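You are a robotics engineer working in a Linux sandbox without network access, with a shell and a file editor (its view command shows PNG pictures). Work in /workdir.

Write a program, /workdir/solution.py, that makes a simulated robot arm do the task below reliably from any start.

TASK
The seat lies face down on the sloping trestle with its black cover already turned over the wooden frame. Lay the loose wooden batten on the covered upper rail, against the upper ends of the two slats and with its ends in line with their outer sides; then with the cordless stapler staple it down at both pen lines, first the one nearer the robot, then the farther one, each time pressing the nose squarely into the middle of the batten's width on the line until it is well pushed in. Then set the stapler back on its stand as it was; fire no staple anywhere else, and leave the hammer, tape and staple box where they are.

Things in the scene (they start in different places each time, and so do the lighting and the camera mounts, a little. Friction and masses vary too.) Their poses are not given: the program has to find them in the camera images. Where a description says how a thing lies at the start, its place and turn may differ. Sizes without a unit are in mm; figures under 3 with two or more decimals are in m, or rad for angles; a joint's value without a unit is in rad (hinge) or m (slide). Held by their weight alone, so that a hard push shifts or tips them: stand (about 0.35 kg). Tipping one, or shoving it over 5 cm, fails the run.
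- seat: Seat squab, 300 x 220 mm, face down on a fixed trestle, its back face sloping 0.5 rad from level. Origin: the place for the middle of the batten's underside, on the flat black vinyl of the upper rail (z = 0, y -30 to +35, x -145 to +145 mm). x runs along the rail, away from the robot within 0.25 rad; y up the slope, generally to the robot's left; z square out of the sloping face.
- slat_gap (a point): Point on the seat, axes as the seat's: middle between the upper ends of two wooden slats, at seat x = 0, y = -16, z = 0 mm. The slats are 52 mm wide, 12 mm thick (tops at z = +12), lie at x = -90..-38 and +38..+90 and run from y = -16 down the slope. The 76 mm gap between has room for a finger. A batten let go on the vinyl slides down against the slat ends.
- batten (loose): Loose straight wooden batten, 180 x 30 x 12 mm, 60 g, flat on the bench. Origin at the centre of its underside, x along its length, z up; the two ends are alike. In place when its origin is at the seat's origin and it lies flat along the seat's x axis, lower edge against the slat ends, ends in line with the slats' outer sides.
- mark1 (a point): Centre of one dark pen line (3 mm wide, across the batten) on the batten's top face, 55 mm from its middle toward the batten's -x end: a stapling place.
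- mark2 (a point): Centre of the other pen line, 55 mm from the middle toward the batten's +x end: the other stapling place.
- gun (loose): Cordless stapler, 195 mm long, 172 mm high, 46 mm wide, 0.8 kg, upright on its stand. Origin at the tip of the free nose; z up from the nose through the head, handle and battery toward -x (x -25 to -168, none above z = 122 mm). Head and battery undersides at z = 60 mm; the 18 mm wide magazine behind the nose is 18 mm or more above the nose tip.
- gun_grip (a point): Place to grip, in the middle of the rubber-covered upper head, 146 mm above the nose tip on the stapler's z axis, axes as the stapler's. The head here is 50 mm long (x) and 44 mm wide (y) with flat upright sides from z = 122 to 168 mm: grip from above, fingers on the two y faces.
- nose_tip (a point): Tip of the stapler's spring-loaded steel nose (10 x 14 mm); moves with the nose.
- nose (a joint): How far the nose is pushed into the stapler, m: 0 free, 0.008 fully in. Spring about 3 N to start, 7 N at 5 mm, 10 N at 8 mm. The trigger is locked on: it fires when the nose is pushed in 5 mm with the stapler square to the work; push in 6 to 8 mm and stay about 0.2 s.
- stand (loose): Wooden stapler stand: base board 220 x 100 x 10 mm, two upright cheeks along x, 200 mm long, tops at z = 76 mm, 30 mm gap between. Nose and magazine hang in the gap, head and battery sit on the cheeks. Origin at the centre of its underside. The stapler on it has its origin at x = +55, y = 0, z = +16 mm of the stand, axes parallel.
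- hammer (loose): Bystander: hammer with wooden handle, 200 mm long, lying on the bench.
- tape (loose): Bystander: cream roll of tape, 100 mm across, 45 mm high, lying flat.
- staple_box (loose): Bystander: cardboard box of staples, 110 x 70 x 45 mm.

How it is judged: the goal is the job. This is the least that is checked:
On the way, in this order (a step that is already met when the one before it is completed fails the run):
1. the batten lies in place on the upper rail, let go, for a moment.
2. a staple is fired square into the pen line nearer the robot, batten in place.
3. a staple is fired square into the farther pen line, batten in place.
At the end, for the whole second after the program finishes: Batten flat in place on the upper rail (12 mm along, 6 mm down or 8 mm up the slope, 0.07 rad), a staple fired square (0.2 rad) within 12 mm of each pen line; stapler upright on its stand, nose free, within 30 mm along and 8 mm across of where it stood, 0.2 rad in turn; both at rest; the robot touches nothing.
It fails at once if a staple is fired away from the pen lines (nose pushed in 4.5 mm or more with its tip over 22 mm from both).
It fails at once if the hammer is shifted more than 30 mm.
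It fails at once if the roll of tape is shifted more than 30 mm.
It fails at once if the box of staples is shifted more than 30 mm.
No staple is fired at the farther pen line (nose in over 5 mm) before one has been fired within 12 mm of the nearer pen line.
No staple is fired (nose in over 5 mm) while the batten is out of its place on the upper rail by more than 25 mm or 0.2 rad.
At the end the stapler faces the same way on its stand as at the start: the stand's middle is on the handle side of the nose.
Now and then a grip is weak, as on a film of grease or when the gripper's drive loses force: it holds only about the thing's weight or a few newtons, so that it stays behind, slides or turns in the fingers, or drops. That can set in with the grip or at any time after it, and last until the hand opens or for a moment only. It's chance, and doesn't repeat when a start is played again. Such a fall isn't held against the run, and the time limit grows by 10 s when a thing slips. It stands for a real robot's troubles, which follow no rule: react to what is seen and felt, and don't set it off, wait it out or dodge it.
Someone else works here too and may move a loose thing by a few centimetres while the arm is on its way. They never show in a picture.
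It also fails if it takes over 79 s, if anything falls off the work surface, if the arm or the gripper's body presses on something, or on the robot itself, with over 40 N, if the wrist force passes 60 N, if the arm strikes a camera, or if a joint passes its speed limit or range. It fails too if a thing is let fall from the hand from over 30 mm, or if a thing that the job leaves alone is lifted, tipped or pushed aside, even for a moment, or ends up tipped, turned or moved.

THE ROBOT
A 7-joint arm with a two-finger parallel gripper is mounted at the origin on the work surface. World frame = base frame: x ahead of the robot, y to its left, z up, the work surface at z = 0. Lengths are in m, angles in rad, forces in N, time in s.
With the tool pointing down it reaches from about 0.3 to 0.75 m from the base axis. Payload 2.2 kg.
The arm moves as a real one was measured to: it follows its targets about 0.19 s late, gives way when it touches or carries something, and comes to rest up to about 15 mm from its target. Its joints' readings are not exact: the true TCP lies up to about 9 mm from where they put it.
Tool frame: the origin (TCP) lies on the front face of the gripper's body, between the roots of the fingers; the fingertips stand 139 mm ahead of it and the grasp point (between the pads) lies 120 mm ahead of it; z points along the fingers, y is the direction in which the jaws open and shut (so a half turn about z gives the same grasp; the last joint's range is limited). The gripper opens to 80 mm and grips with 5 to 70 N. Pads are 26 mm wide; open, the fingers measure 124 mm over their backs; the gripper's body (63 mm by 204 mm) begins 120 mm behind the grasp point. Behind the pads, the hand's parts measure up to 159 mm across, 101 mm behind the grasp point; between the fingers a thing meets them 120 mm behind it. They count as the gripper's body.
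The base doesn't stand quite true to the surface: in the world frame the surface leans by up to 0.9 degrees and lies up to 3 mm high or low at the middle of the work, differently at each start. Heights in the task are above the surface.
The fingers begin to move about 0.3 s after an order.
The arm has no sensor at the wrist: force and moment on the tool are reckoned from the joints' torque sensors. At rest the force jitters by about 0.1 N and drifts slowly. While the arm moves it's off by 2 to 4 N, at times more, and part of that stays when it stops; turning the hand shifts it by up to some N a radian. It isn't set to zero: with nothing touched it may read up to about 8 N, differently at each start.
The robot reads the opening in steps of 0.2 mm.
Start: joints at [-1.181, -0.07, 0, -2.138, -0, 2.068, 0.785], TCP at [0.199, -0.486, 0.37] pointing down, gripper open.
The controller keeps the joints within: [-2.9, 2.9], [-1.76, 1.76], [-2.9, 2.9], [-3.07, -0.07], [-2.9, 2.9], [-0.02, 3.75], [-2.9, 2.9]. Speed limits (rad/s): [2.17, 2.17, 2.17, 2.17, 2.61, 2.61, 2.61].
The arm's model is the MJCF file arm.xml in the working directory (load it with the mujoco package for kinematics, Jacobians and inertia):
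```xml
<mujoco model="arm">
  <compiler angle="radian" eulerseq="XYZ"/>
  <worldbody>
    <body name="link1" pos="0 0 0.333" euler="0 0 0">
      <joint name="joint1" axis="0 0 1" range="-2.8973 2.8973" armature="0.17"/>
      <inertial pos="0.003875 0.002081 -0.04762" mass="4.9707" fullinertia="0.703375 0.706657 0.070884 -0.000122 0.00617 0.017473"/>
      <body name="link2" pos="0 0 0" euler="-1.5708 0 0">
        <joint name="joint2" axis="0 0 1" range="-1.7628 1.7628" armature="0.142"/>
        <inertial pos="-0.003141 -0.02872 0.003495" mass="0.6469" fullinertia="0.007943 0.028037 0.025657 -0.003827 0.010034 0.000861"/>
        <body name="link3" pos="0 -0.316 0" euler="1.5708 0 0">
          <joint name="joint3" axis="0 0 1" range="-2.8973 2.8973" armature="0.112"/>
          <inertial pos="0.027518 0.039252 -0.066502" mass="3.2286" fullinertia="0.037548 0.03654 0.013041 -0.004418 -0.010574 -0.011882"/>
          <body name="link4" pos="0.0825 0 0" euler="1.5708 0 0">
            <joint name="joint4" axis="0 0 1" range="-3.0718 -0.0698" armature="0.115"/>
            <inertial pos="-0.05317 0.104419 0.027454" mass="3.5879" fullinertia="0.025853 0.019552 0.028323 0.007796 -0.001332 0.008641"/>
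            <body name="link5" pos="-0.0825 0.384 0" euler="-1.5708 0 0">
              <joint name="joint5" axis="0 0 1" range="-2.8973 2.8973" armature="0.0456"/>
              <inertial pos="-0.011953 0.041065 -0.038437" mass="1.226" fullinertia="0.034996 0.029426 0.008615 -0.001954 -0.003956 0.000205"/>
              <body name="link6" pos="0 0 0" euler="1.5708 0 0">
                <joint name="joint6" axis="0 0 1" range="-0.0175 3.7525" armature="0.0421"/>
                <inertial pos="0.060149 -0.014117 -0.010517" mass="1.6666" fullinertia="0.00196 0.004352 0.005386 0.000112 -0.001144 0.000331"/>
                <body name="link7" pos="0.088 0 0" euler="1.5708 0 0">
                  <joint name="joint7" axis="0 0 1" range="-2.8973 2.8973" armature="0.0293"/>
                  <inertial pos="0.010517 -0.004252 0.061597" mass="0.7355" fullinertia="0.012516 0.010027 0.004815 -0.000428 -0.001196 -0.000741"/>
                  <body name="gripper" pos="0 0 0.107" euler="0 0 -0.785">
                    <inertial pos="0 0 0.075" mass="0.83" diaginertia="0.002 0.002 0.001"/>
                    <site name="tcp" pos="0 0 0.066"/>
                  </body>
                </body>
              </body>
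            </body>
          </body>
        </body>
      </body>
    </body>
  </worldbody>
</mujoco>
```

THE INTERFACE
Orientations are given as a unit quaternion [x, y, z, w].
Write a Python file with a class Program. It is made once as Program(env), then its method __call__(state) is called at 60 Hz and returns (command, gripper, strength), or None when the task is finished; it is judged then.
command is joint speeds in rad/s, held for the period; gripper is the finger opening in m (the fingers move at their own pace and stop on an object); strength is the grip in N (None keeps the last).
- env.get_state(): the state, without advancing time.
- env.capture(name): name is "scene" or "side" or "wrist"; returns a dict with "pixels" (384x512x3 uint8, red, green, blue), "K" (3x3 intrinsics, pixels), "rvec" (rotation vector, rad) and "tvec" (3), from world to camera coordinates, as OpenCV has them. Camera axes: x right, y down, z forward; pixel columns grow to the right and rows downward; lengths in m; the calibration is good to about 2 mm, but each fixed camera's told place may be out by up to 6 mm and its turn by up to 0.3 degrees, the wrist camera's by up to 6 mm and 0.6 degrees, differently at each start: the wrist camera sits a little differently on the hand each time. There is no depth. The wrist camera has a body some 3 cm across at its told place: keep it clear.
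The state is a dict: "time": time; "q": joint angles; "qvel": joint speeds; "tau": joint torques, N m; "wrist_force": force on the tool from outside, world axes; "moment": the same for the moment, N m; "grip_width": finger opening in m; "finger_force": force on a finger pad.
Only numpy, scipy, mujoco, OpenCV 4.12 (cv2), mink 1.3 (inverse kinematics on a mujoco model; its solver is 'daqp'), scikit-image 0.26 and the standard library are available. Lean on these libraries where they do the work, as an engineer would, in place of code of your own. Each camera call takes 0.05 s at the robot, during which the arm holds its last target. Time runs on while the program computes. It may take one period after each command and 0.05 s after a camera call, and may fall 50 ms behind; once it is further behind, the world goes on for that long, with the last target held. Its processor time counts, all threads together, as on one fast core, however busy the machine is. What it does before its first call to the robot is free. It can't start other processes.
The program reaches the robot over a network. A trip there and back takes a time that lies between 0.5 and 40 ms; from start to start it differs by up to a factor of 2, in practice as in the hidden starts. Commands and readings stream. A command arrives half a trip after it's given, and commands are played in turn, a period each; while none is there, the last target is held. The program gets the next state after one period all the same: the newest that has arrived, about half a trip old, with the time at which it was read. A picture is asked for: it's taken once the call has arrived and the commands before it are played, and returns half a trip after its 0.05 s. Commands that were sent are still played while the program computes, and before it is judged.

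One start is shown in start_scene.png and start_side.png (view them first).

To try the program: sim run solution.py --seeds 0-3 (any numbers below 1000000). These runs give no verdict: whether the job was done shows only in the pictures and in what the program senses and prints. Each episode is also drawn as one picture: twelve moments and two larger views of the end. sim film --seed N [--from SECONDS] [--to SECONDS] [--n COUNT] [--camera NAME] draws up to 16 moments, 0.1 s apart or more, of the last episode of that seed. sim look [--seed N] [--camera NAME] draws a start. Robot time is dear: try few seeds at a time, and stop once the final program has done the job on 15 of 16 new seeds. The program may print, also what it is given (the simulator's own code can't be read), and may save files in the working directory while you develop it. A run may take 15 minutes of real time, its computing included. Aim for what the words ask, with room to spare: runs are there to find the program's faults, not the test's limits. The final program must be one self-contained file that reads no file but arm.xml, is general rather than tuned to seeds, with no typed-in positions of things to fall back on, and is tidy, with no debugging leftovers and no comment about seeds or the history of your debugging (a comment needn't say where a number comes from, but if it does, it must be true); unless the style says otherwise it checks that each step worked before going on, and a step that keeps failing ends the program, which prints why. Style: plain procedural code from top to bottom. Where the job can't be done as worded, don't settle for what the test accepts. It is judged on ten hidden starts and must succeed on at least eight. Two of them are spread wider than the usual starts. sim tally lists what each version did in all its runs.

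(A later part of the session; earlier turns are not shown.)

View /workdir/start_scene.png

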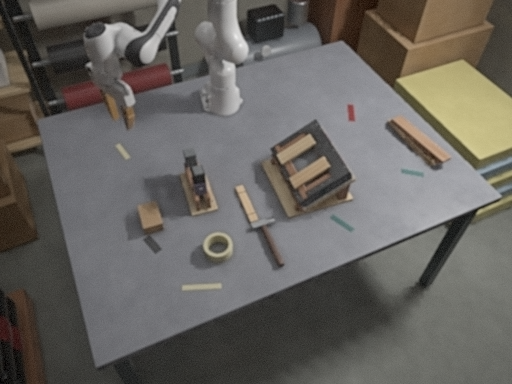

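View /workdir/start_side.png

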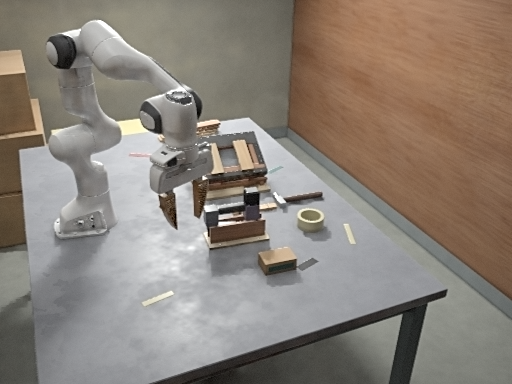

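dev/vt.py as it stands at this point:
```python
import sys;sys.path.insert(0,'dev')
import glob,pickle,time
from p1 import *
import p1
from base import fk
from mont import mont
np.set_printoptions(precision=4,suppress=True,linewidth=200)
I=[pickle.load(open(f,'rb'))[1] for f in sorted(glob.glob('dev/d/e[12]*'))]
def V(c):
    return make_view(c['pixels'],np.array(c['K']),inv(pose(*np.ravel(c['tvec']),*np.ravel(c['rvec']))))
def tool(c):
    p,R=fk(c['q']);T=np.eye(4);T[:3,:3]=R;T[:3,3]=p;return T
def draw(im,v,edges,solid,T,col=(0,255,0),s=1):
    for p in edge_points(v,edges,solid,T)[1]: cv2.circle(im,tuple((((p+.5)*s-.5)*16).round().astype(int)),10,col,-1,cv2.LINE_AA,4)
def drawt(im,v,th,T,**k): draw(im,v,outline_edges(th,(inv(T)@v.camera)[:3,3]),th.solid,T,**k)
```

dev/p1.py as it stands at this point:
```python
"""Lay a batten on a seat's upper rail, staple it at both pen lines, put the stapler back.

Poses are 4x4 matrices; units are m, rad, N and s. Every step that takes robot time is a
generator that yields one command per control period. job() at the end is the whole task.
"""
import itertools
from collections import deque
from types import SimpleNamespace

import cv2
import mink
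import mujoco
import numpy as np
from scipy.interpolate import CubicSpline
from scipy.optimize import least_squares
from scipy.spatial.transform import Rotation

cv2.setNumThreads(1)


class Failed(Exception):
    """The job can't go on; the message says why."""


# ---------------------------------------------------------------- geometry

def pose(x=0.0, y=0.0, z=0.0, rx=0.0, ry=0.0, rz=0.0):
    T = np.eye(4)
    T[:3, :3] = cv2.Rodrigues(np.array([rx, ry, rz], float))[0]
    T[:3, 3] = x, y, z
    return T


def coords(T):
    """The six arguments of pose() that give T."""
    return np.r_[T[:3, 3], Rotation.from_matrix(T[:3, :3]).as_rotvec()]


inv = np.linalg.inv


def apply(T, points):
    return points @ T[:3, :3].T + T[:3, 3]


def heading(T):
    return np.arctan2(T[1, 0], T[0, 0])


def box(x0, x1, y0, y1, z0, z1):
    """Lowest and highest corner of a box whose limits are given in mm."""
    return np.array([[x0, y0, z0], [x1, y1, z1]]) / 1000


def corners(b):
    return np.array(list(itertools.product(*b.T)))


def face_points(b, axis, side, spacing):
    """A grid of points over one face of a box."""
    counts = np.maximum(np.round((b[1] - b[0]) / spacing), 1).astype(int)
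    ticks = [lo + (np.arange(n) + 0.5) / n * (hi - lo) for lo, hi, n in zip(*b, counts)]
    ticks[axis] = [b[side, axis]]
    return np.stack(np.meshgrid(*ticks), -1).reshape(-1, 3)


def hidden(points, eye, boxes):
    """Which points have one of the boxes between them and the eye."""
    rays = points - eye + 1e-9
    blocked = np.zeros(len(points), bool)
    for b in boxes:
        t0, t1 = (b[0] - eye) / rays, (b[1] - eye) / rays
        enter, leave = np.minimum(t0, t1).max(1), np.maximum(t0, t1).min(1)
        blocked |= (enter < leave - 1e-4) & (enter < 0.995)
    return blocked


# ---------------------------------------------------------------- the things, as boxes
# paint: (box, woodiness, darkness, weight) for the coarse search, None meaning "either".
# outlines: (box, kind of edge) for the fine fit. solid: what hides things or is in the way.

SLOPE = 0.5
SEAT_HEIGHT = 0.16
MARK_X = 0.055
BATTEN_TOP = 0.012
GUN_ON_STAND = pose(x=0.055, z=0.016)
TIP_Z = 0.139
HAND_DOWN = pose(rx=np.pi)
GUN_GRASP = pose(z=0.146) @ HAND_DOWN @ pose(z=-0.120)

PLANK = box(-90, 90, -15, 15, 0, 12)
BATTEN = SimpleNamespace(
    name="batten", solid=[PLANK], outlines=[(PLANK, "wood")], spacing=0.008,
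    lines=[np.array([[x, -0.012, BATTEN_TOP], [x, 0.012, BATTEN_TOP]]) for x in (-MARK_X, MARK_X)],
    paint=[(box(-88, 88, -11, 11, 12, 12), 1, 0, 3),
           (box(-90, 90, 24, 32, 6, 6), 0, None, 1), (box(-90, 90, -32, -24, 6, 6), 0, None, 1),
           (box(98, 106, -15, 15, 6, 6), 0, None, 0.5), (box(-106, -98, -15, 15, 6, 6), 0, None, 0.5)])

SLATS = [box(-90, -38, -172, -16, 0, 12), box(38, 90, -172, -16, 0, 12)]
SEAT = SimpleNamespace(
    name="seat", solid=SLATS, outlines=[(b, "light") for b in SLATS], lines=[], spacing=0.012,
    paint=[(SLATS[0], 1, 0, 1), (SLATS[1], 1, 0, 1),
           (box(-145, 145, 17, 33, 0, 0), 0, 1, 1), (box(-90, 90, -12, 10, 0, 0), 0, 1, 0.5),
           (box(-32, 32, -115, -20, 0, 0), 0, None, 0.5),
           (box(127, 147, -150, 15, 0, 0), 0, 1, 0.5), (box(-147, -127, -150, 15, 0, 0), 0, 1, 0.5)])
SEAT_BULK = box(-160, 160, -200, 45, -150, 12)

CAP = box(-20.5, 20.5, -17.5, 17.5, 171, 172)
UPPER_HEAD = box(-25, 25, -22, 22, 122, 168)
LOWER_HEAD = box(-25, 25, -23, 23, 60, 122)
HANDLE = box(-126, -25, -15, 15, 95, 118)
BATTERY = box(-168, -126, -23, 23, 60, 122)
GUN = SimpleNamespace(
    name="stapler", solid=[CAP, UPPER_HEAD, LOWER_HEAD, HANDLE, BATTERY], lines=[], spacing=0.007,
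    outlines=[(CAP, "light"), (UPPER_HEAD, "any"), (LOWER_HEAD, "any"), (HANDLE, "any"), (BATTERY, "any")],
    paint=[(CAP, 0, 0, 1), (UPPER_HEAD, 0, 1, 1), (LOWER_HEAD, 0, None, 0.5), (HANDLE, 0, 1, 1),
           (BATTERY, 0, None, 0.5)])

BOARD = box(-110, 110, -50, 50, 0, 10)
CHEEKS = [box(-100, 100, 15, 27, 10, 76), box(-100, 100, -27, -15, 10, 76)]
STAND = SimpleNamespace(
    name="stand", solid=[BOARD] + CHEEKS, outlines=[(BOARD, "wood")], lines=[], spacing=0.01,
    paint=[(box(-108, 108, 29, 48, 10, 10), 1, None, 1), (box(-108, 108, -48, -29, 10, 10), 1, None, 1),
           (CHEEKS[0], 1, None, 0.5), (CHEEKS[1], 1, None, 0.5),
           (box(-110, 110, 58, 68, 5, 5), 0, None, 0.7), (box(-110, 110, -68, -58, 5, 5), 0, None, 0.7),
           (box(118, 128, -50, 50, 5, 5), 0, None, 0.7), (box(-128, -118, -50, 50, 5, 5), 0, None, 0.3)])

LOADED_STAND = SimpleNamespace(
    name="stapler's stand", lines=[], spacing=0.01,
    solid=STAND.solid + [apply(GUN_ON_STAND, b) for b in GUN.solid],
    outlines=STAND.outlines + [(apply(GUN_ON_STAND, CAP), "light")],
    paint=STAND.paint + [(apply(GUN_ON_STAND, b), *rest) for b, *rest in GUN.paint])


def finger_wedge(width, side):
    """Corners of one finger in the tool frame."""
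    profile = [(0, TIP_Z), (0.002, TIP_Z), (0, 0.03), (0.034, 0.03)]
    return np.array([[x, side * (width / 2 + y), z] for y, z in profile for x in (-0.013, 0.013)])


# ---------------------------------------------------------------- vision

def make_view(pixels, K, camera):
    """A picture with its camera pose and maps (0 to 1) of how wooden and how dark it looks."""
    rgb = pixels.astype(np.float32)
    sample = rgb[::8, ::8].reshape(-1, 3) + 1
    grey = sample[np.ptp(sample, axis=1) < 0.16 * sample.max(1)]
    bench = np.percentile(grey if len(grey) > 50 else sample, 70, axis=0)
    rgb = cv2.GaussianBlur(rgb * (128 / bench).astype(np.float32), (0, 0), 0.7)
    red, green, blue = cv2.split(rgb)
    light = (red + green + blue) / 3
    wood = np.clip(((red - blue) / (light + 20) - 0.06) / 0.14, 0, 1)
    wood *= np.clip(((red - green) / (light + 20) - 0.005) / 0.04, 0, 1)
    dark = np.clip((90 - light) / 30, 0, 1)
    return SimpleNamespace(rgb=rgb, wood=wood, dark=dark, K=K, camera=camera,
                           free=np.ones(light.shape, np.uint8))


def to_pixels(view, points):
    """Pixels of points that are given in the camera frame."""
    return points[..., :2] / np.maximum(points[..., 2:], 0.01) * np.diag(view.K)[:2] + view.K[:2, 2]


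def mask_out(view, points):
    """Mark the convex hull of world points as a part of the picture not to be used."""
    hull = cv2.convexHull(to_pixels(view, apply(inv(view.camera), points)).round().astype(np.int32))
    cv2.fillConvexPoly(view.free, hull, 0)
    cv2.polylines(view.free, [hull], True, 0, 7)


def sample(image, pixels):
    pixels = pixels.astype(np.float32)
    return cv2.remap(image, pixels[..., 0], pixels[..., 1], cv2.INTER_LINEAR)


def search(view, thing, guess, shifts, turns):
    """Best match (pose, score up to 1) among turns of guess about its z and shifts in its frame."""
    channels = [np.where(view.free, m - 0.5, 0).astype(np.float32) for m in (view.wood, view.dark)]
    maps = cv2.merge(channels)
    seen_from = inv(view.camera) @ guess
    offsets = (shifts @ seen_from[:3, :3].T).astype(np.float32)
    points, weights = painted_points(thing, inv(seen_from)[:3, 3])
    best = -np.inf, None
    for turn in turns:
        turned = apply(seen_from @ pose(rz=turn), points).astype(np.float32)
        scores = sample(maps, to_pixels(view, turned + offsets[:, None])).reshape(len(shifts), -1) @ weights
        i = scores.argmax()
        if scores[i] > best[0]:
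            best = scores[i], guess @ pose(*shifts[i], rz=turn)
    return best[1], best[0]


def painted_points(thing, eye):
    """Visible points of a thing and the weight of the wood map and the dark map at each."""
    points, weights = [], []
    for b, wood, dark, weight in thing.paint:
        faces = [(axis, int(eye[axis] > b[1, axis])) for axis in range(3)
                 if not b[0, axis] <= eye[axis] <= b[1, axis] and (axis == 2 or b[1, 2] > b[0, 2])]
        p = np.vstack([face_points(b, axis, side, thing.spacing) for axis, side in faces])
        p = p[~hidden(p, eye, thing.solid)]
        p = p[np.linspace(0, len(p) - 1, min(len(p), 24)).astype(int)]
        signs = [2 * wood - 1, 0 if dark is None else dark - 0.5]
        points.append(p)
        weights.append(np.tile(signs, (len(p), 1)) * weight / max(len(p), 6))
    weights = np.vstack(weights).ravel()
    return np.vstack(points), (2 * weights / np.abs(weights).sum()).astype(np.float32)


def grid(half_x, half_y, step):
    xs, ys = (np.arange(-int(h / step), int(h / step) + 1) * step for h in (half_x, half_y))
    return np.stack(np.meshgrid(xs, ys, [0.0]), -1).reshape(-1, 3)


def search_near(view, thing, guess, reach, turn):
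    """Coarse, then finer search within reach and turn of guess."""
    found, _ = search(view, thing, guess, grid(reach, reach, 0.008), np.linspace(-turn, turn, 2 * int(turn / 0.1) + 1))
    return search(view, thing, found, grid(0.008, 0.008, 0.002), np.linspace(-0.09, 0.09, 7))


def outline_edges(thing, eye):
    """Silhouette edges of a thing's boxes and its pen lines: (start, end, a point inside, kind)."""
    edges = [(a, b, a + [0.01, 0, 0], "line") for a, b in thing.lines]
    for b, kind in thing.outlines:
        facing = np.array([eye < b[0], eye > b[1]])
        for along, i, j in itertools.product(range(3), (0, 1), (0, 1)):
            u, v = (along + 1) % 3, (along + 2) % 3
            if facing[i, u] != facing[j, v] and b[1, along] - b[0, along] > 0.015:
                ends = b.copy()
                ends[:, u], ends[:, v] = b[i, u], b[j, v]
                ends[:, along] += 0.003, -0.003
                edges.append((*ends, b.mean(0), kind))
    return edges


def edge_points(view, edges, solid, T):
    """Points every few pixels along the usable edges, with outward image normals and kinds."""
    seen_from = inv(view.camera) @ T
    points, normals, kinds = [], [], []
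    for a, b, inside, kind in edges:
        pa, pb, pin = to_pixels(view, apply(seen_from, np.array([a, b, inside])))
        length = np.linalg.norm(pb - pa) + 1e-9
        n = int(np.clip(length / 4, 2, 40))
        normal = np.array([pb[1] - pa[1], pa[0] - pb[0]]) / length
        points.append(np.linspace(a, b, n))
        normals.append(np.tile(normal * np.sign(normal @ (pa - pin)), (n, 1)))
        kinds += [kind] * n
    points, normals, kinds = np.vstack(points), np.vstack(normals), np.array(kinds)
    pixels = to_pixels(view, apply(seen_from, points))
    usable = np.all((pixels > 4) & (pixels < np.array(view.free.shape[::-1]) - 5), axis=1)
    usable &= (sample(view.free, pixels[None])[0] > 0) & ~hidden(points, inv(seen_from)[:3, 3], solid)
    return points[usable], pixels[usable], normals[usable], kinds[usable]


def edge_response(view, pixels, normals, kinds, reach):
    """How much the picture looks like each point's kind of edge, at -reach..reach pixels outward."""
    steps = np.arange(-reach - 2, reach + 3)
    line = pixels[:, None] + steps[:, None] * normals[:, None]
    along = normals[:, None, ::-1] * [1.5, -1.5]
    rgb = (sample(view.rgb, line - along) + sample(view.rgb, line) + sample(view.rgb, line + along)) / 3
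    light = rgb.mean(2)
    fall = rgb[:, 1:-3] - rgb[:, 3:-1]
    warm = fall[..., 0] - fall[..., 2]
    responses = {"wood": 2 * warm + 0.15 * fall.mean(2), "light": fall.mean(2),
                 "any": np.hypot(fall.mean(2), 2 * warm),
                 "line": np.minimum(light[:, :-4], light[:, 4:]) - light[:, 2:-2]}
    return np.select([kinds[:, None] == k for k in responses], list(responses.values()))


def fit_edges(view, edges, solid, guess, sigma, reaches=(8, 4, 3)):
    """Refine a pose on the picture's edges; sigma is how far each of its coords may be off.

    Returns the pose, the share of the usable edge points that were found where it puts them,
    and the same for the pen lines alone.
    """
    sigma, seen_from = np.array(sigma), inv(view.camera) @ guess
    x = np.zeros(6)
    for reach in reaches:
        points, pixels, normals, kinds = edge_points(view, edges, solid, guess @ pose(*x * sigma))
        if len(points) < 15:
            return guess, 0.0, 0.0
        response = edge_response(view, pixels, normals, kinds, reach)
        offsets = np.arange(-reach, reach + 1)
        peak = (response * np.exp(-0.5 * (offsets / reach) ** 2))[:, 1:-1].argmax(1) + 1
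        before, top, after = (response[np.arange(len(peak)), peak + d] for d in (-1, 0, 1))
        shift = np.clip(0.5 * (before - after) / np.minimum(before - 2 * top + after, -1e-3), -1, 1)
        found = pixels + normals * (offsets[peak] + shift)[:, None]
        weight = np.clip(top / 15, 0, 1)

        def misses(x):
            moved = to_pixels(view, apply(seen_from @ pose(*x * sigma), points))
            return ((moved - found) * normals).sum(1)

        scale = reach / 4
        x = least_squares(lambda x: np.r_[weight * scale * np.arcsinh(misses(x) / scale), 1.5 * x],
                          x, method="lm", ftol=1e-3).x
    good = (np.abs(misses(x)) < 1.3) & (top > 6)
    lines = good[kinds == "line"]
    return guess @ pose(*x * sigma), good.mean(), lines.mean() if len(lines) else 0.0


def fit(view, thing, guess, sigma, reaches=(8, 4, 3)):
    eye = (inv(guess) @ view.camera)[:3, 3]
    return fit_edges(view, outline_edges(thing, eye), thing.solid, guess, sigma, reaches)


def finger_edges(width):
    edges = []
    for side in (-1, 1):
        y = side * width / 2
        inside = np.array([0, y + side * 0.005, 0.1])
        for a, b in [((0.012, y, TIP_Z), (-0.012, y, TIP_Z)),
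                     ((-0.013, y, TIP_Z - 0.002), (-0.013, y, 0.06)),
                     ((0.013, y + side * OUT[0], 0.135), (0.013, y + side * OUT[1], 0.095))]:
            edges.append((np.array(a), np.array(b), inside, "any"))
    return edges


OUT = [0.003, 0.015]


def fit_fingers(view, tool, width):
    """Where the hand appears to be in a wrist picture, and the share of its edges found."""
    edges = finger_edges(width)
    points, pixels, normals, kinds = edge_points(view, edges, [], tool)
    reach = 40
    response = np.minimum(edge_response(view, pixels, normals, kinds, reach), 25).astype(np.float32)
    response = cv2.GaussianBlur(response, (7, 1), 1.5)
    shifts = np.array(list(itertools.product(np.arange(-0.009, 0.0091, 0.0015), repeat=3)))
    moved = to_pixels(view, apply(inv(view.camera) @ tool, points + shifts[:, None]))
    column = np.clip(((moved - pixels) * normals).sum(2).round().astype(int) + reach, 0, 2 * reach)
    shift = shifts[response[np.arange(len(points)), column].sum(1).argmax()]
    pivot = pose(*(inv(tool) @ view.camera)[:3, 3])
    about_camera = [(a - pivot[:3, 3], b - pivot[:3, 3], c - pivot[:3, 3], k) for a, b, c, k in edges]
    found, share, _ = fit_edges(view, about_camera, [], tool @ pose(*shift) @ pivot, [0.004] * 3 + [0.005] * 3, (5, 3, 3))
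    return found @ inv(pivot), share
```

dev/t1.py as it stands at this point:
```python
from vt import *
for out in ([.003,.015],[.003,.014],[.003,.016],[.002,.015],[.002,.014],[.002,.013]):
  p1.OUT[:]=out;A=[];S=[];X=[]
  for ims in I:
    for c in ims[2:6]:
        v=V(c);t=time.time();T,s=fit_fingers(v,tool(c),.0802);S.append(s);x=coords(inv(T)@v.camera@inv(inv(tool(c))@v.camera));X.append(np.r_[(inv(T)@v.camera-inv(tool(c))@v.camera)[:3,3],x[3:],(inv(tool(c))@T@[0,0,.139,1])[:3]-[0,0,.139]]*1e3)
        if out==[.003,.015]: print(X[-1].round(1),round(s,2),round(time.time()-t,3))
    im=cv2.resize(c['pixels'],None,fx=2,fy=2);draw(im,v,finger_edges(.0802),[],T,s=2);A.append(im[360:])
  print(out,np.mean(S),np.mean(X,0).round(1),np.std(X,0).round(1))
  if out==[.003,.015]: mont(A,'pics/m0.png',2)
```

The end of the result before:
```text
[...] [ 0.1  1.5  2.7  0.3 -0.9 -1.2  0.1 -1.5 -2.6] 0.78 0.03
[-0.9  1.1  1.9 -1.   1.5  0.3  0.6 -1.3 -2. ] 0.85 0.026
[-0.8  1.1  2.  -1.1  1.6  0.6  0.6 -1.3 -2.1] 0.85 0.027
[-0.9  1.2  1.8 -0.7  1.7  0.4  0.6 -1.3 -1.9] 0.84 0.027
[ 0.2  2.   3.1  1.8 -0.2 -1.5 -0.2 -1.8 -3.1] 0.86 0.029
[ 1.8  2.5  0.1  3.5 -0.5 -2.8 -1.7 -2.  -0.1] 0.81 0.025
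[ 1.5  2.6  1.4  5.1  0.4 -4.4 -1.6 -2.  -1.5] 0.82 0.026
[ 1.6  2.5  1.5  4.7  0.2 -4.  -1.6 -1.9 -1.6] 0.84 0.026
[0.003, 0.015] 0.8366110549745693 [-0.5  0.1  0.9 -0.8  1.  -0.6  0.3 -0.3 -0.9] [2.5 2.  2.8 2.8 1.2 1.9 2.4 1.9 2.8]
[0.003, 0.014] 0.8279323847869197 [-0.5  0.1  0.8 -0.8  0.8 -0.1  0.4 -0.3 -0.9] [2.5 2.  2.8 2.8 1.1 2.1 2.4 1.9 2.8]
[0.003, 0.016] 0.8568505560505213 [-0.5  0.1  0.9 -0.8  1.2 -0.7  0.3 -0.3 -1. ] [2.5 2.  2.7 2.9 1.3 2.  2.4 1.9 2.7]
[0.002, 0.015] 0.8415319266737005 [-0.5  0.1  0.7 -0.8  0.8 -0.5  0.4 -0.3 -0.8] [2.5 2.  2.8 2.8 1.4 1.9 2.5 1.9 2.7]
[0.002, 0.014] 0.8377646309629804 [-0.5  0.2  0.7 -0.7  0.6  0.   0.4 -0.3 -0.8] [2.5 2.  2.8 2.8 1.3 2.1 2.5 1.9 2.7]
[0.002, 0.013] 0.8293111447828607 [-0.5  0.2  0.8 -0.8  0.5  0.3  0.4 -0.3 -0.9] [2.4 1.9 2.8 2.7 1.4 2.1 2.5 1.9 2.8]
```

```bash
cd /workdir; python - <<'E'
s=open('dev/p1.py').read()
s=s.replace("OUT[0]","0.003").replace("OUT[1]","0.016").replace("OUT = [0.003, 0.015]\n\n\n","")
s+='''

def survey(view, thing, middle, half_x, half_y, turn):
    """Find a thing anywhere in a stretch of the bench, from a fixed camera's picture."""
    slope = pose(rx=SLOPE if thing is SEAT else 0)
    step = 0.008 if thing is BATTEN else 0.014
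    tries = []
    for yaw in np.linspace(-turn, turn, 2 * int(turn / 0.12) + 1):
        start = pose(*middle, rz=yaw) @ slope
        tries.append(search(view, thing, start, grid(half_x, half_y, step) @ start[:3, :3], [0]))
    found = max(tries, key=lambda t: t[1])[0]
    return search(view, thing, found, grid(0.012, 0.012, 0.003) @ slope[:3, :3], np.linspace(-0.09, 0.09, 7))
'''
open('dev/p1.py','w').write(s)
E
cat > dev/t2.py <<'E'
from vt import *
A=[];B=[]
for ims in I:
    v=V(ims[0]);im=cv2.resize(ims[0]['pixels'],None,fx=2,fy=2);F={}
    for th,m,hx,hy,tu in((SEAT,(.53,.3,.16),.16,.2,.4),(LOADED_STAND,(.5,-.25,0),.18,.2,.75),(BATTEN,(.52,-.02,0),.22,.3,1.57)):
        t=time.time();T,s=survey(v,th,m,hx,hy,tu);F[th.name]=T;print(th.name,T[:3,3],round(heading(T),2),round(s,2),round(time.time()-t,2));drawt(im,v,th,T,s=2)
    A.append(im[180:560,280:860])
    c=ims[3];v=V(c);Tf,_=fit_fingers(v,tool(c),.08);mount=inv(Tf)@v.camera
    for k,th in((3,LOADED_STAND),(4,BATTEN),(5,SEAT)):
        c=ims[k];v=V(c);v.camera=tool(c)@mount
        for sd in(-1,1):mask_out(v,apply(tool(c),finger_wedge(.08,sd)))
        if len(ims)>6: continue
        t=time.time();T,s=search_near(v,th,F[th.name],.04,.2);t1=time.time();T2,sh,ln=fit(v,th,T,[.005,.005,.006,.012,.012,.05])
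        print('   ',th.name,round(s,2),coords(inv(F[th.name])@T2),T2[2,3].round(4),round(sh,2),round(ln,2),round(t1-t,3),round(time.time()-t1,3))
        im=c['pixels'].copy();im[v.free==0]//=2;im=cv2.resize(im,None,fx=1.3,fy=1.3);drawt(im,v,th,T2,s=1.3);B.append(im[:340])
mont(A,'pics/m0.png',3);mont(B,'pics/m1.png',3)
E
python dev/t2.py
```

View /workdir/pics/m0.png

View /workdir/pics/m1.png

```text
seat [0.563  0.3885 0.16  ] 0.21 0.75 0.05
stapler's stand [ 0.489 -0.342  0.   ] -0.06 0.85 0.15
batten [0.5211 0.0012 0.    ] 0.39 0.93 0.31
seat [0.597  0.2724 0.16  ] -0.16 0.81 0.05
stapler's stand [ 0.4746 -0.1974  0.    ] -0.16 0.72 0.14
batten [ 0.5542 -0.0956  0.    ] -0.24 0.95 0.35
seat [0.533 0.266 0.16 ] 0.03 0.84 0.04
stapler's stand [ 0.545 -0.398  0.   ] -0.03 0.74 0.14
batten [ 0.5051 -0.1532  0.    ] 1.21 0.95 0.32
    stapler's stand 0.88 [-0.0002 -0.0221 -0.0049 -0.0168 -0.0141 -0.0141] -0.0049 0.98 0.0 0.017 0.009
    batten 1.0 [-0.0073 -0.008  -0.0005 -0.002   0.002  -0.0051] -0.0005 1.0 1.0 0.006 0.007
    seat 0.76 [ 0.0122 -0.001   0.0109  0.0175 -0.0126  0.014 ] 0.1692 0.94 0.0 0.011 0.009
seat [0.631 0.351 0.16 ] -0.05 0.68 0.04
stapler's stand [ 0.4676 -0.2271  0.    ] -0.22 0.78 0.14
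batten [ 0.539  -0.1324  0.    ] -0.18 0.97 0.4
    stapler's stand 0.9 [ 0.005  -0.0195  0.0016 -0.0237  0.0052 -0.0026] 0.0016 1.0 0.0 0.016 0.009
    batten 1.0 [ 0.0095 -0.0133  0.0041 -0.0012 -0.0001  0.0204] 0.0041 1.0 1.0 0.006 0.007
    seat 0.53 [ 0.017  -0.0108  0.0128  0.0008  0.0069  0.0484] 0.1656 1.0 0.0 0.011 0.008
seat [0.5576 0.339  0.16  ] -0.16 0.81 0.04
stapler's stand [ 0.4797 -0.3642  0.    ] -0.04 0.76 0.15
batten [ 0.612  -0.1045  0.    ] 0.91 0.98 0.49
    stapler's stand 0.83 [ 0.0185 -0.0258 -0.0012 -0.0198  0.002  -0.0174] -0.0012 0.95 0.0 0.016 0.01
    batten 0.82 [-0.0011 -0.0308 -0.0032 -0.0007 -0.0001  0.0086] -0.0032 1.0 1.0 0.006 0.007
    seat 0.73 [ 0.0331 -0.0035  0.0182  0.0147 -0.0138  0.0112] 0.1738 0.84 0.0 0.011 0.009
seat [0.53  0.359 0.16 ] -0.05 0.77 0.04
stapler's stand [ 0.4462 -0.3683  0.    ] -0.16 0.78 0.14
batten [ 0.4163 -0.1918  0.    ] 0.72 0.96 0.39
    stapler's stand 0.8 [ 0.005  -0.0159 -0.005  -0.0105 -0.008  -0.0045] -0.005 1.0 0.0 0.018 0.01
    batten 0.94 [ 0.0017 -0.0188 -0.0028 -0.0035  0.0033 -0.0027] -0.0028 0.99 1.0 0.006 0.008
    seat 0.73 [ 0.0276 -0.0051  0.0198  0.0106 -0.0174 -0.0113] 0.1741 0.87 0.0 0.013 0.011
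seat [0.547  0.3276 0.16  ] -0.11 0.76 0.05
stapler's stand [ 0.5618 -0.3269  0.    ] -0.12 0.79 0.15
batten [ 0.5629 -0.1473  0.    ] -1.36 0.98 0.34
    stapler's stand 0.77 [ 0.0114 -0.0274 -0.0034 -0.0104  0.0064 -0.0105] -0.0034 1.0 0.0 0.017 0.009
    batten 1.0 [ 0.0227  0.0109  0.0054  0.0003 -0.0059  0.0065] 0.0054 1.0 1.0 0.006 0.007
    seat 0.77 [ 0.0273 -0.0088  0.0229  0.0242 -0.0049  0.0064] 0.1763 0.89 0.0 0.011 0.01
seat [0.5852 0.3221 0.16  ] -0.13 0.75 0.05
stapler's stand [ 0.363  -0.3476  0.    ] 0.1 0.88 0.14
batten [ 0.547 -0.097  0.   ] -1.51 0.97 0.33
    stapler's stand 0.6 [-0.0152 -0.0192  0.0021 -0.0013 -0.0027  0.0458] 0.0021 0.98 0.0 0.018 0.007
    batten 1.0 [ 0.0084 -0.0028  0.006   0.0002 -0.003   0.0077] 0.006 1.0 1.0 0.006 0.007
    seat 0.73 [ 0.0051  0.0048  0.0119  0.013  -0.0143 -0.0183] 0.1727 0.93 0.0 0.011 0.009
```

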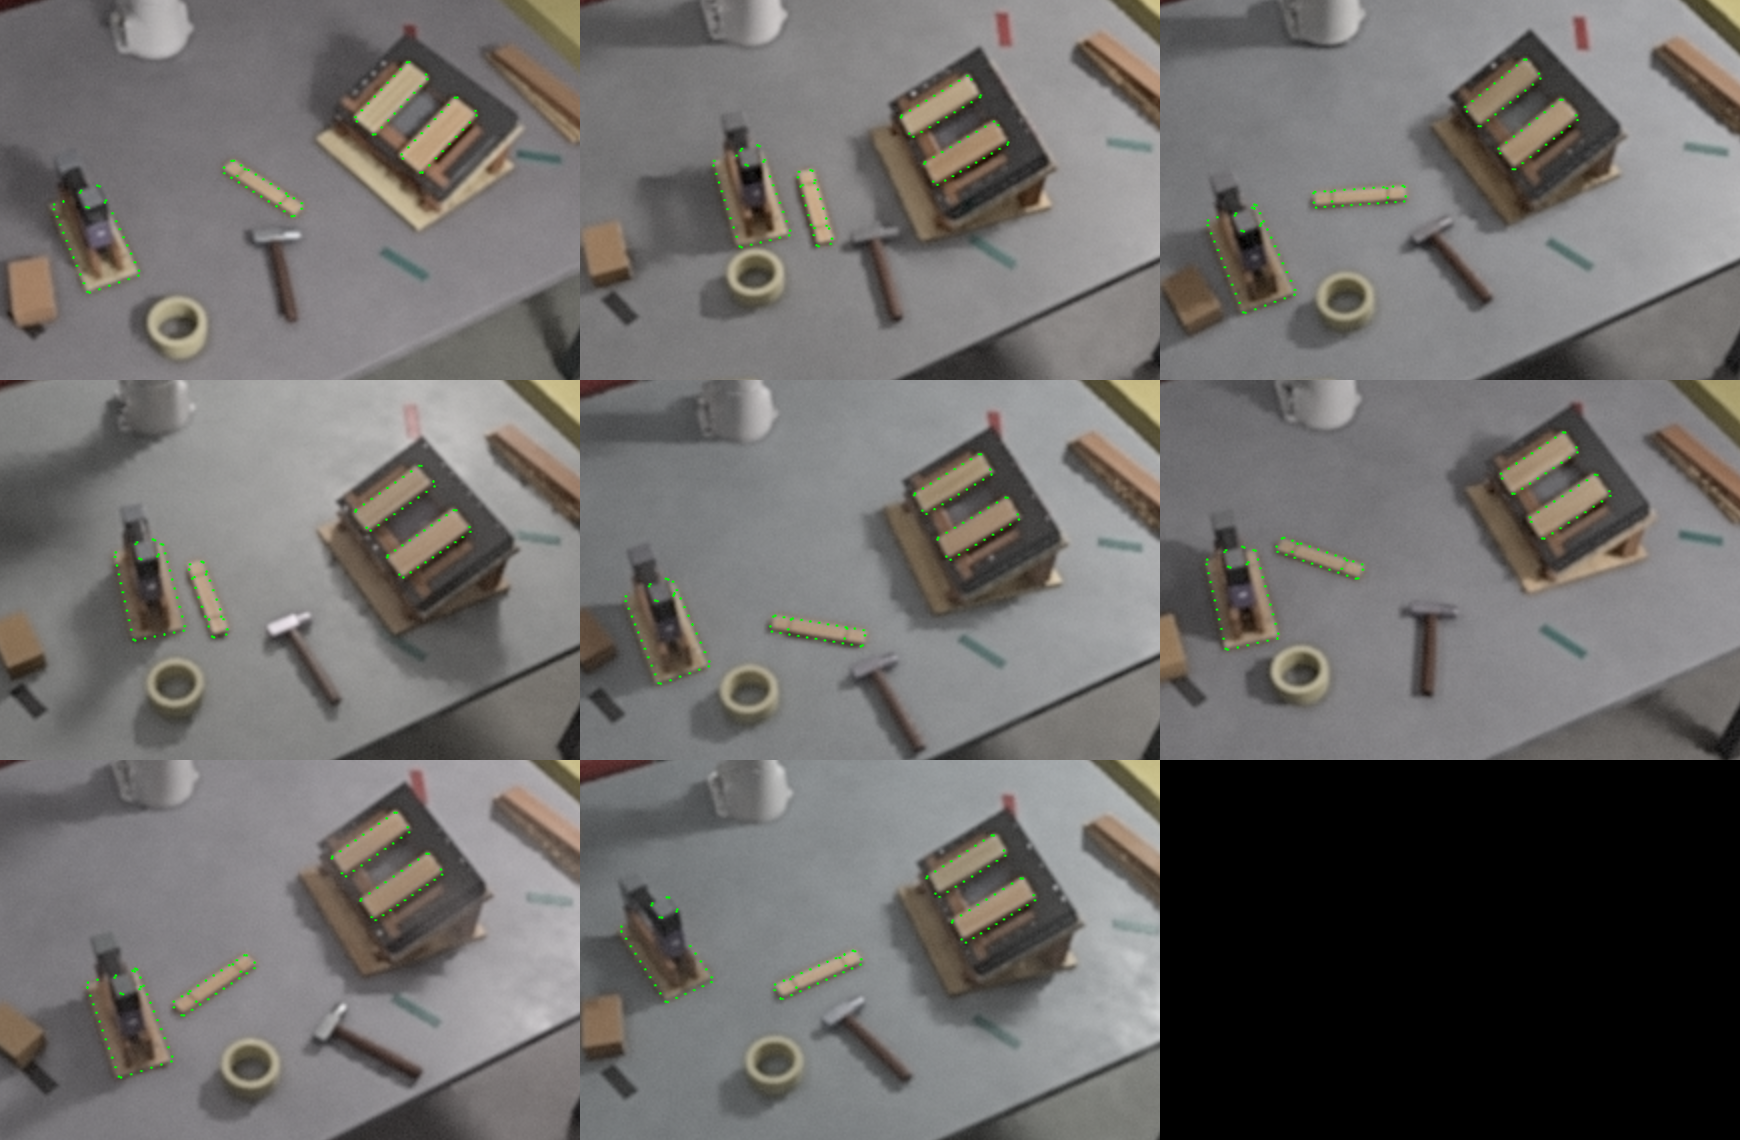

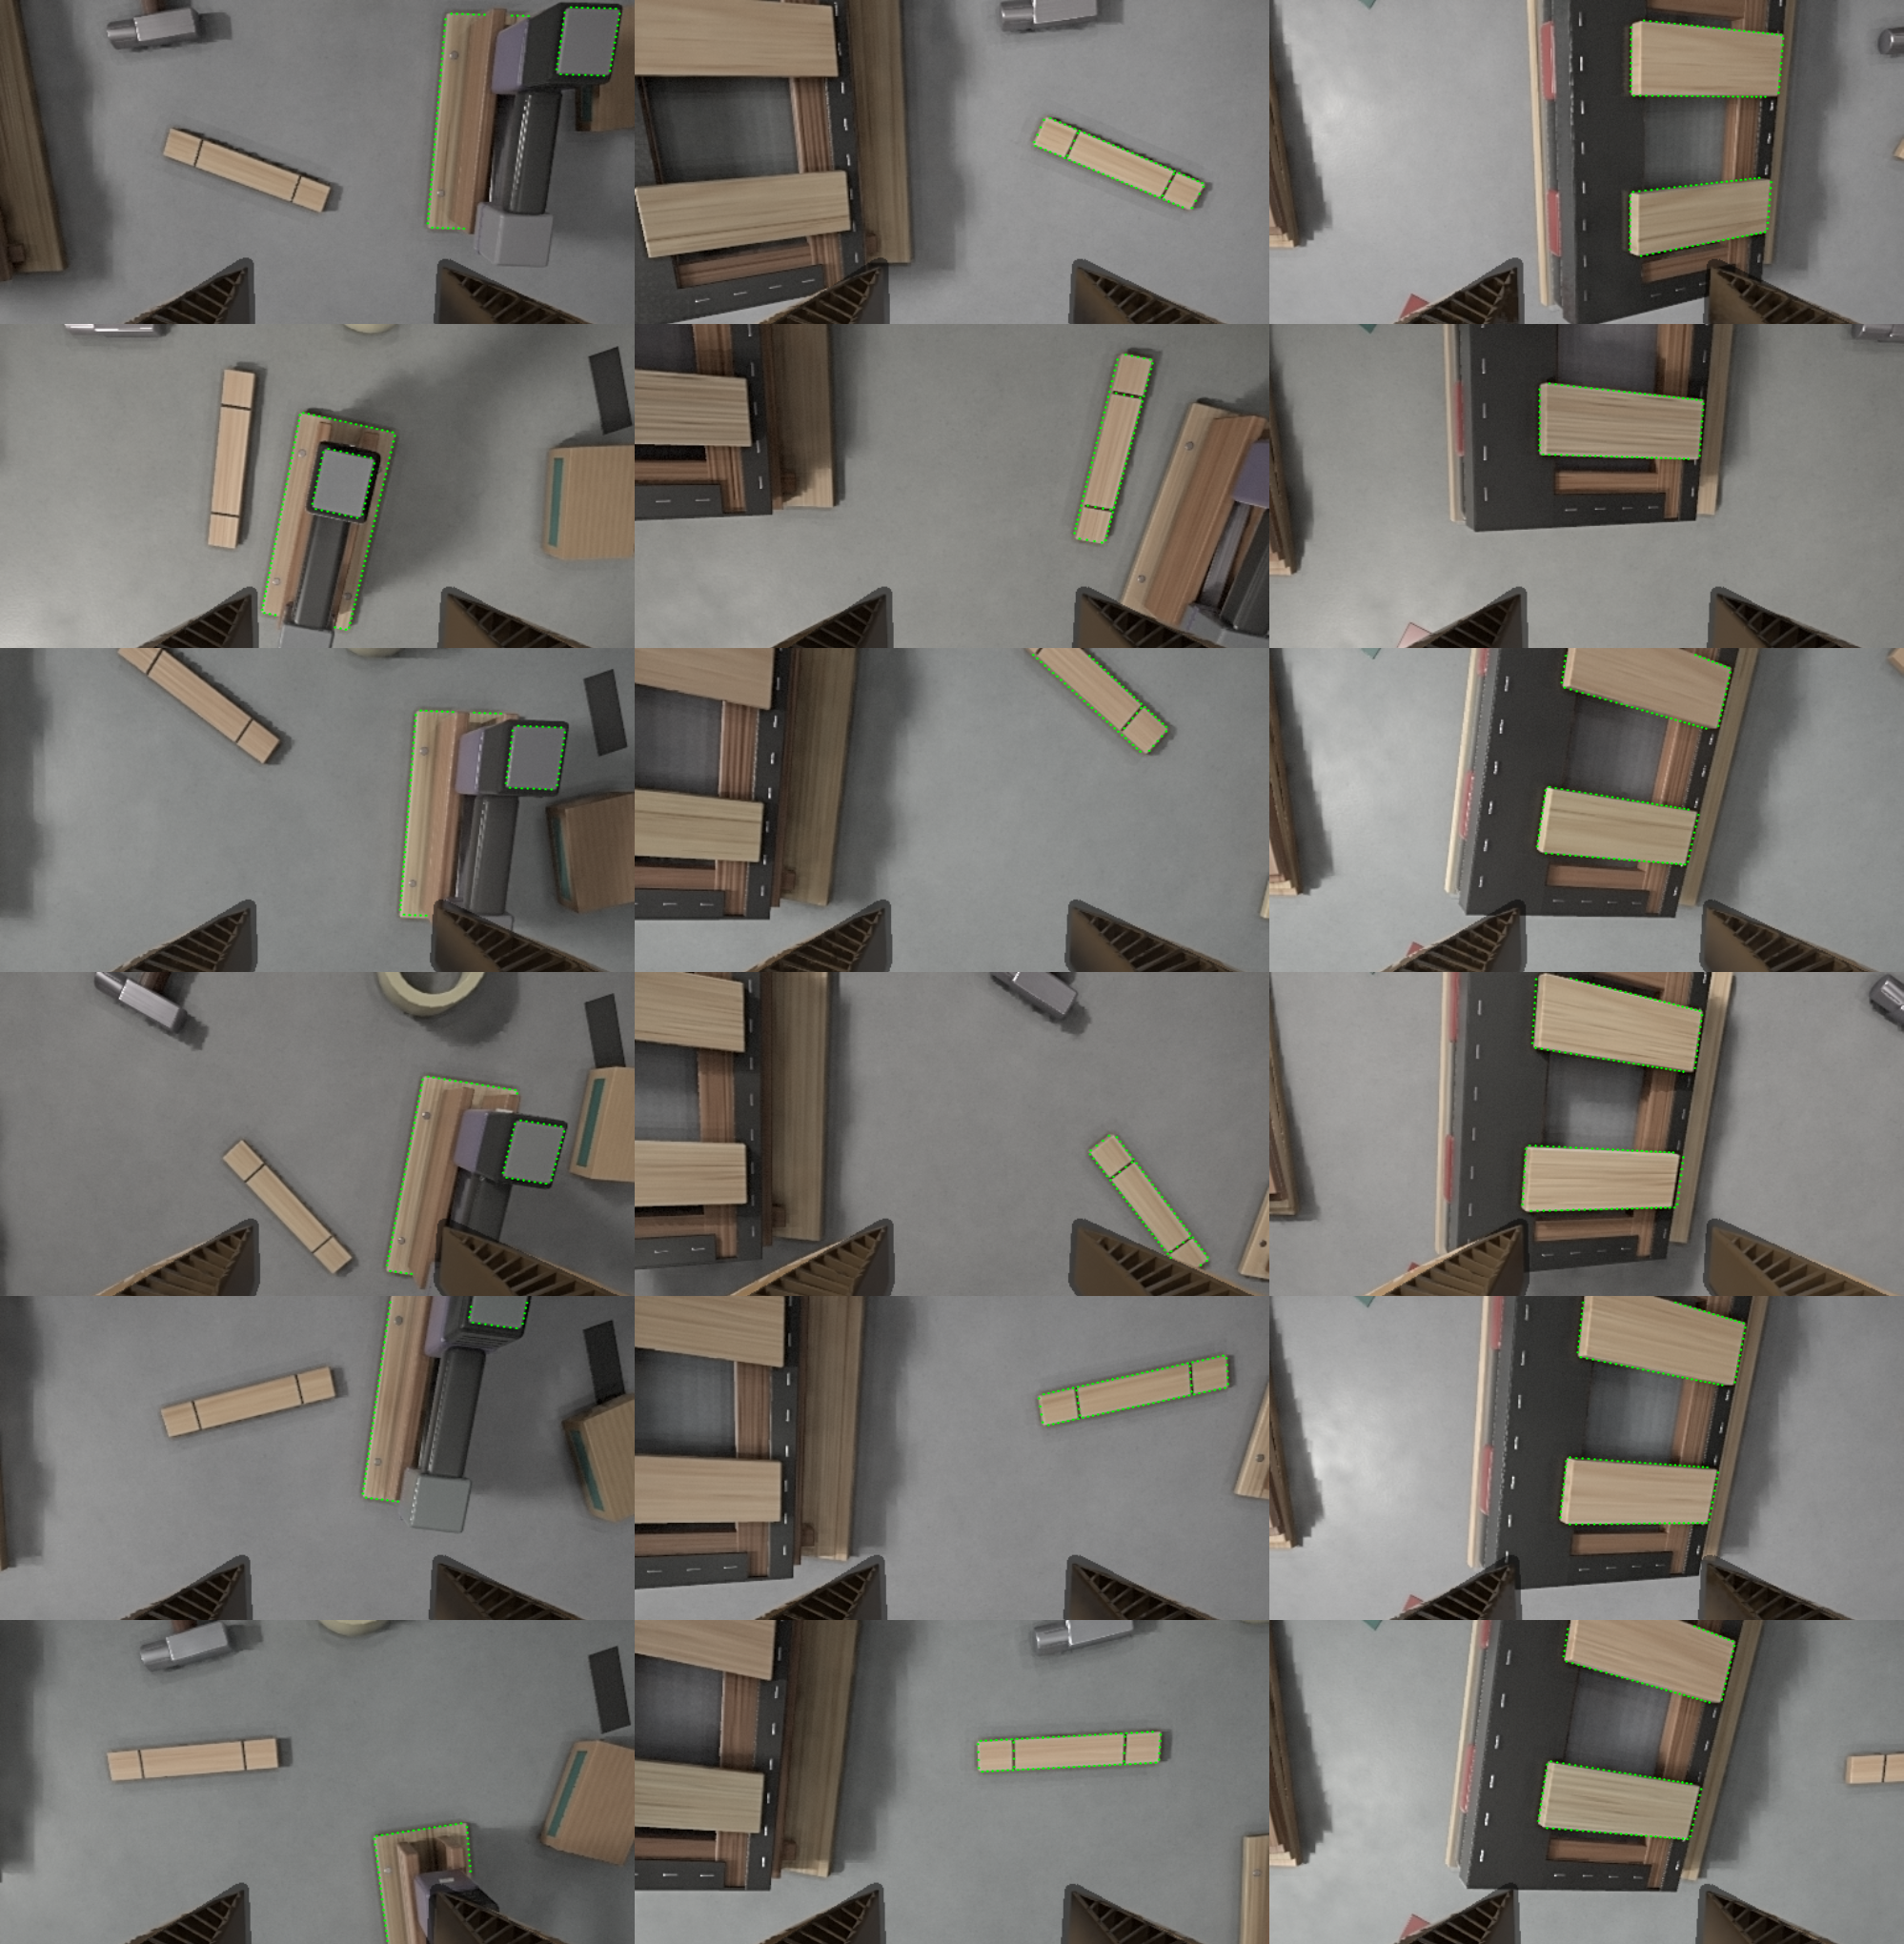

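```bash
cd /workdir; sed -i 's/SEAT_HEIGHT = 0.16/SEAT_HEIGHT = 0.17/' dev/p1.py; cat > dev/t3.py <<'E'
from vt import *
for ims in I:
    print()
    v=V(ims[0]);F={}
    c=ims[3];w=V(c);Tf,_=fit_fingers(w,tool(c),.08);corr=inv(w.camera)@tool(c)@inv(Tf)@w.camera
    for th,m,hx,hy,tu in((SEAT,(.53,.3,.17),.16,.2,.4),(LOADED_STAND,(.5,-.25,0),.18,.2,.75),(BATTEN,(.52,-.02,0),.22,.3,1.57)):
        T,s=survey(v,th,m,hx,hy,tu);print(th.name)
        for c in ims:
            w=V(c)
            if c['name']=='wrist':
                w.camera=w.camera@corr
                for sd in(-1,1):mask_out(w,apply(tool(c),finger_wedge(.08,sd)))
            u=to_pixels(w,apply(inv(w.camera),T[:3,3]))
            if not(-20<u[0]<530 and -20<u[1]<400): continue
            T1,s=search_near(w,th,T,.04,.2);T2,sh,ln=fit(w,th,T1,[.005,.005,.006 if c['name']=='wrist' else 1e-4,.012,.012,.05])
            if sh>.8 and s>.6: print('   ',c['name'].ljust(6),(T2[:3,3]*1e3).round(1),round(heading(T2),3),T2[:3,2].round(3),u.round(),round(s,2),round(sh,2),(inv(tool(c))@V(c).camera)[:3,3] if c['name']=='wrist' else '')
E
python dev/t3.py
```

```text

seat
    scene  [572.2 380.9 169.9] 0.165 [ 0.066 -0.475  0.878] [364. 131.] 0.72 1.0 
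    scene  [572.2 380.9 170. ] 0.165 [ 0.066 -0.475  0.878] [364. 131.] 0.71 1.0 
    side   [566.4 375.5 167.4] 0.181 [ 0.067 -0.474  0.878] [201. 128.] 0.61 0.83 
stapler's stand
    scene  [ 485.5 -345.2    0. ] -0.042 [ 0.003 -0.002  1.   ] [187. 210.] 0.82 0.89 
    wrist  [ 483.1 -362.7    2.3] -0.03 [0.017 0.021 1.   ] [352. 101.] 0.63 0.98 [ 0.068  -0.0113 -0.0474]
    scene  [ 485.5 -345.2    0. ] -0.04 [ 0.003 -0.002  1.   ] [187. 210.] 0.82 0.91 
batten
    scene  [520.6   3.    0. ] 0.386 [0.    0.001 1.   ] [271. 184.] 0.93 0.85 
    wrist  [518.9 -10.4  -6.7] 0.386 [-0.006  0.001  1.   ] [22. 65.] 0.8 0.97 [ 0.068  -0.0113 -0.0474]
    wrist  [528.1 -14.    1.8] 0.386 [-0.001  0.002  1.   ] [260.  68.] 0.93 1.0 [ 0.068  -0.0113 -0.0474]
    wrist  [525.1  -5.3   2.9] 0.397 [-0.002 -0.001  1.   ] [263.  98.] 0.9 1.0 [ 0.068  -0.0113 -0.0474]
    wrist  [528.  -13.9   1.7] 0.387 [-0.002  0.002  1.   ] [259.  67.] 0.93 1.0 [ 0.068  -0.0113 -0.0474]
    wrist  [535.9  -9.3   6.8] 0.368 [0.002 0.    1.   ] [487.  69.] 0.73 0.89 [ 0.068  -0.0113 -0.0474]
    scene  [520.6   3.    0. ] 0.387 [0.    0.001 1.   ] [271. 184.] 0.93 0.85 

seat
    scene  [601.6 266.3 170.3] -0.164 [-0.068 -0.475  0.878] [348. 142.] 0.81 1.0 
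    scene  [601.7 266.3 170.3] -0.164 [-0.068 -0.475  0.877] [348. 142.] 0.8 1.0 
stapler's stand
    scene  [ 473.1 -198.5    0. ] -0.182 [ 0.002 -0.001  1.   ] [225. 189.] 0.73 0.88 
    side   [ 481.3 -197.9    0. ] -0.152 [0.001 0.002 1.   ] [228. 225.] 0.76 0.93 
    wrist  [ 475.3 -224.9   -2. ] -0.191 [-0.001  0.016  1.   ] [221.  92.] 0.77 1.0 [ 0.068  -0.0113 -0.0474]
    wrist  [ 476.2 -221.2   -3.7] -0.188 [-0.002  0.016  1.   ] [221. 115.] 0.84 1.0 [ 0.068  -0.0113 -0.0474]
    scene  [ 473.1 -198.5    0. ] -0.183 [ 0.001 -0.002  1.   ] [225. 189.] 0.73 0.88 
    side   [ 481.7 -197.2    0. ] -0.175 [0.001 0.002 1.   ] [228. 225.] 0.77 0.93 
batten
    scene  [552.5 -92.8   0. ] -0.237 [-0.001  0.     1.   ] [257. 194.] 0.96 0.96 
    wrist  [ 564.3 -118.1   -1.4] -0.246 [0.001 0.    1.   ] [344.  43.] 0.76 1.0 [ 0.068  -0.0113 -0.0474]
    scene  [ 569.7 -102.1    0. ] -0.238 [-0.001  0.     1.   ] [257. 194.] 0.95 0.92 

seat
    scene  [537.5 261.9 170.5] 0.025 [-0.004 -0.479  0.878] [339. 132.] 0.84 1.0 
    wrist  [545.2 260.3 169.9] 0.032 [-0.013 -0.497  0.868] [277. 122.] 0.79 0.95 [ 0.068  -0.0113 -0.0474]
stapler's stand
    scene  [ 544.5 -400.5   -0. ] -0.046 [0. 0. 1.] [185. 219.] 0.74 0.9 
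    wrist  [ 544.2 -420.1   -4.9] -0.044 [-0.013  0.017  1.   ] [374. 102.] 0.88 0.98 [ 0.068  -0.0113 -0.0474]
batten
    scene  [ 503.3 -151.7    0. ] 1.21 [-0.001  0.     1.   ] [239. 189.] 0.95 1.0 
    wrist  [ 501.8 -165.5   -5.7] 1.199 [ 0.003 -0.002  1.   ] [191. 135.] 1.0 1.0 [ 0.068  -0.0113 -0.0474]
    wrist  [ 509.9 -162.9   -0.5] 1.202 [-0.001  0.003  1.   ] [381. 135.] 1.0 1.0 [ 0.068  -0.0113 -0.0473]

seat
    scene  [632.5 343.1 169. ] -0.029 [-0.002 -0.48   0.877] [366. 146.] 0.68 1.0 
    side   [641.2 355.5 175.7] -0.019 [-0.    -0.481  0.877] [222. 132.] 0.79 0.88 
stapler's stand
    scene  [ 467.1 -229.2    0. ] -0.222 [0.002 0.    1.   ] [214. 195.] 0.77 0.92 
    side   [ 477.5 -213.5    0. ] -0.23 [0.003 0.003 1.   ] [233. 234.] 0.87 0.86 
    wrist  [ 468.2 -247.2    1.6] -0.223 [0.01  0.022 1.   ] [248. 163.] 0.9 1.0 [ 0.068  -0.0113 -0.0474]
batten
    scene  [ 535.3 -131.     0. ] -0.162 [-0.001  0.     1.   ] [243. 200.] 0.97 0.96 
    wrist  [ 537.6 -147.6   -0.8] -0.16 [ 0.    -0.004  1.   ] [175. 110.] 1.0 1.0 [ 0.068  -0.0113 -0.0474]
    wrist  [ 545.9 -147.1    4.1] -0.161 [0.    0.001 1.   ] [370. 109.] 1.0 1.0 [ 0.068  -0.0113 -0.0474]

seat
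    scene  [564.3 334.1 171.1] -0.17 [-0.066 -0.474  0.878] [354. 141.] 0.8 1.0 
    wrist  [588.7 322.  174.8] -0.157 [-0.079 -0.488  0.869] [205.  93.] 0.74 0.84 [ 0.068  -0.0113 -0.0474]
stapler's stand
    scene  [ 479.9 -366.8   -0. ] -0.057 [0.003 0.002 1.   ] [183. 215.] 0.76 0.92 
    wrist  [ 497.3 -390.7   -1.2] -0.052 [0.003 0.02  1.   ] [345. 150.] 0.83 0.95 [ 0.068  -0.0113 -0.0474]
batten
    scene  [ 610.4 -101.2    0. ] 0.904 [-0.  0.  1.] [258. 216.] 0.98 0.93 
    wrist  [ 625.8 -121.9   -1.9] 0.91 [0.001 0.001 1.   ] [150.  52.] 0.93 1.0 [ 0.068  -0.0113 -0.0474]
    wrist  [ 635.6 -124.3   -3.2] 0.914 [-0.001  0.     1.   ] [349.  48.] 0.82 1.0 [ 0.068  -0.0113 -0.0474]

seat
    scene  [536.9 350.  170. ] -0.064 [-0.005 -0.479  0.878] [357. 129.] 0.77 1.0 
    wrist  [557.2 343.6 174.9] -0.071 [-0.019 -0.491  0.871] [188. 118.] 0.75 0.87 [ 0.068  -0.0113 -0.0474]
stapler's stand
    scene  [ 445.7 -369.     0. ] -0.152 [0.002 0.001 1.   ] [180. 199.] 0.79 0.92 
    side   [ 448.2 -357.9    0. ] -0.161 [0.001 0.001 1.   ] [249. 256.] 0.77 0.9 
    wrist  [ 448.7 -384.8   -5. ] -0.159 [-0.006  0.012  1.   ] [350. 172.] 0.8 1.0 [ 0.068  -0.0113 -0.0474]
batten
    scene  [ 417.3 -190.5    0. ] 0.731 [-0.001  0.     1.   ] [219. 179.] 0.96 0.86 
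    wrist  [ 423.5 -204.6   -3.1] 0.723 [ 0.003 -0.002  1.   ] [224. 195.] 1.0 1.0 [ 0.068  -0.0113 -0.0474]
    wrist  [ 430.1 -204.7   -2.8] 0.722 [0.    0.005 1.   ] [404. 198.] 0.94 0.99 [ 0.068  -0.0113 -0.0474]

seat
    scene  [551.5 323.2 171.2] -0.117 [-0.065 -0.475  0.878] [353. 128.] 0.76 1.0 
    wrist  [571.9 306.1 177.2] -0.104 [-0.072 -0.499  0.864] [214. 109.] 0.75 0.98 [ 0.068  -0.0113 -0.0474]
stapler's stand
    scene  [ 562.2 -330.1   -0. ] -0.143 [0.001 0.001 1.   ] [204. 221.] 0.79 0.92 
    side   [ 565.6 -329.     0. ] -0.117 [0.    0.001 1.   ] [277. 233.] 0.8 0.89 
    wrist  [ 569.7 -355.5   -3.4] -0.135 [0.008 0.009 1.   ] [320.  90.] 0.77 1.0 [ 0.068  -0.0113 -0.0474]
batten
    scene  [ 560.2 -145.3    0. ] -1.355 [-0.  0.  1.] [247. 203.] 0.98 0.93 
    wrist  [ 569.4 -169.8   -3.1] -1.352 [-0.004 -0.001  1.   ] [184.  91.] 1.0 1.0 [ 0.068  -0.0113 -0.0474]
    wrist  [ 578.4 -167.2    5.4] -1.352 [-0.002  0.006  1.   ] [380.  89.] 1.0 1.0 [ 0.068  -0.0113 -0.0474]

seat
    scene  [591.2 318.7 171.9] -0.158 [-0.068 -0.474  0.878] [361. 141.] 0.75 0.98 
    wrist  [590.1 319.8 173.6] -0.157 [-0.08  -0.487  0.87 ] [221.  66.] 0.75 0.93 [ 0.068  -0.0113 -0.0474]
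stapler's stand
    scene  [ 361.7 -350.8    0. ] 0.133 [ 0.    -0.001  1.   ] [182. 187.] 0.88 0.86 
    side   [ 350.1 -354.2    0. ] 0.157 [0.003 0.002 1.   ] [218. 257.] 0.75 0.83 
    wrist  [ 349.7 -368.1    2.1] 0.141 [-0.003  0.001  1.   ] [331. 234.] 0.6 0.98 [ 0.068  -0.0113 -0.0474]
batten
    scene  [544.6 -95.3   0. ] -1.509 [-0.001  0.001  1.   ] [259. 198.] 0.97 0.89 
    wrist  [ 537.4 -107.9   -5.1] -1.502 [-0.     0.002  1.   ] [148. 105.] 1.0 1.0 [ 0.068  -0.0113 -0.0474]
    wrist  [ 544.7 -105.5    6. ] -1.502 [-0.     0.003  1.   ] [340. 104.] 1.0 1.0 [ 0.068  -0.0113 -0.0474]
```

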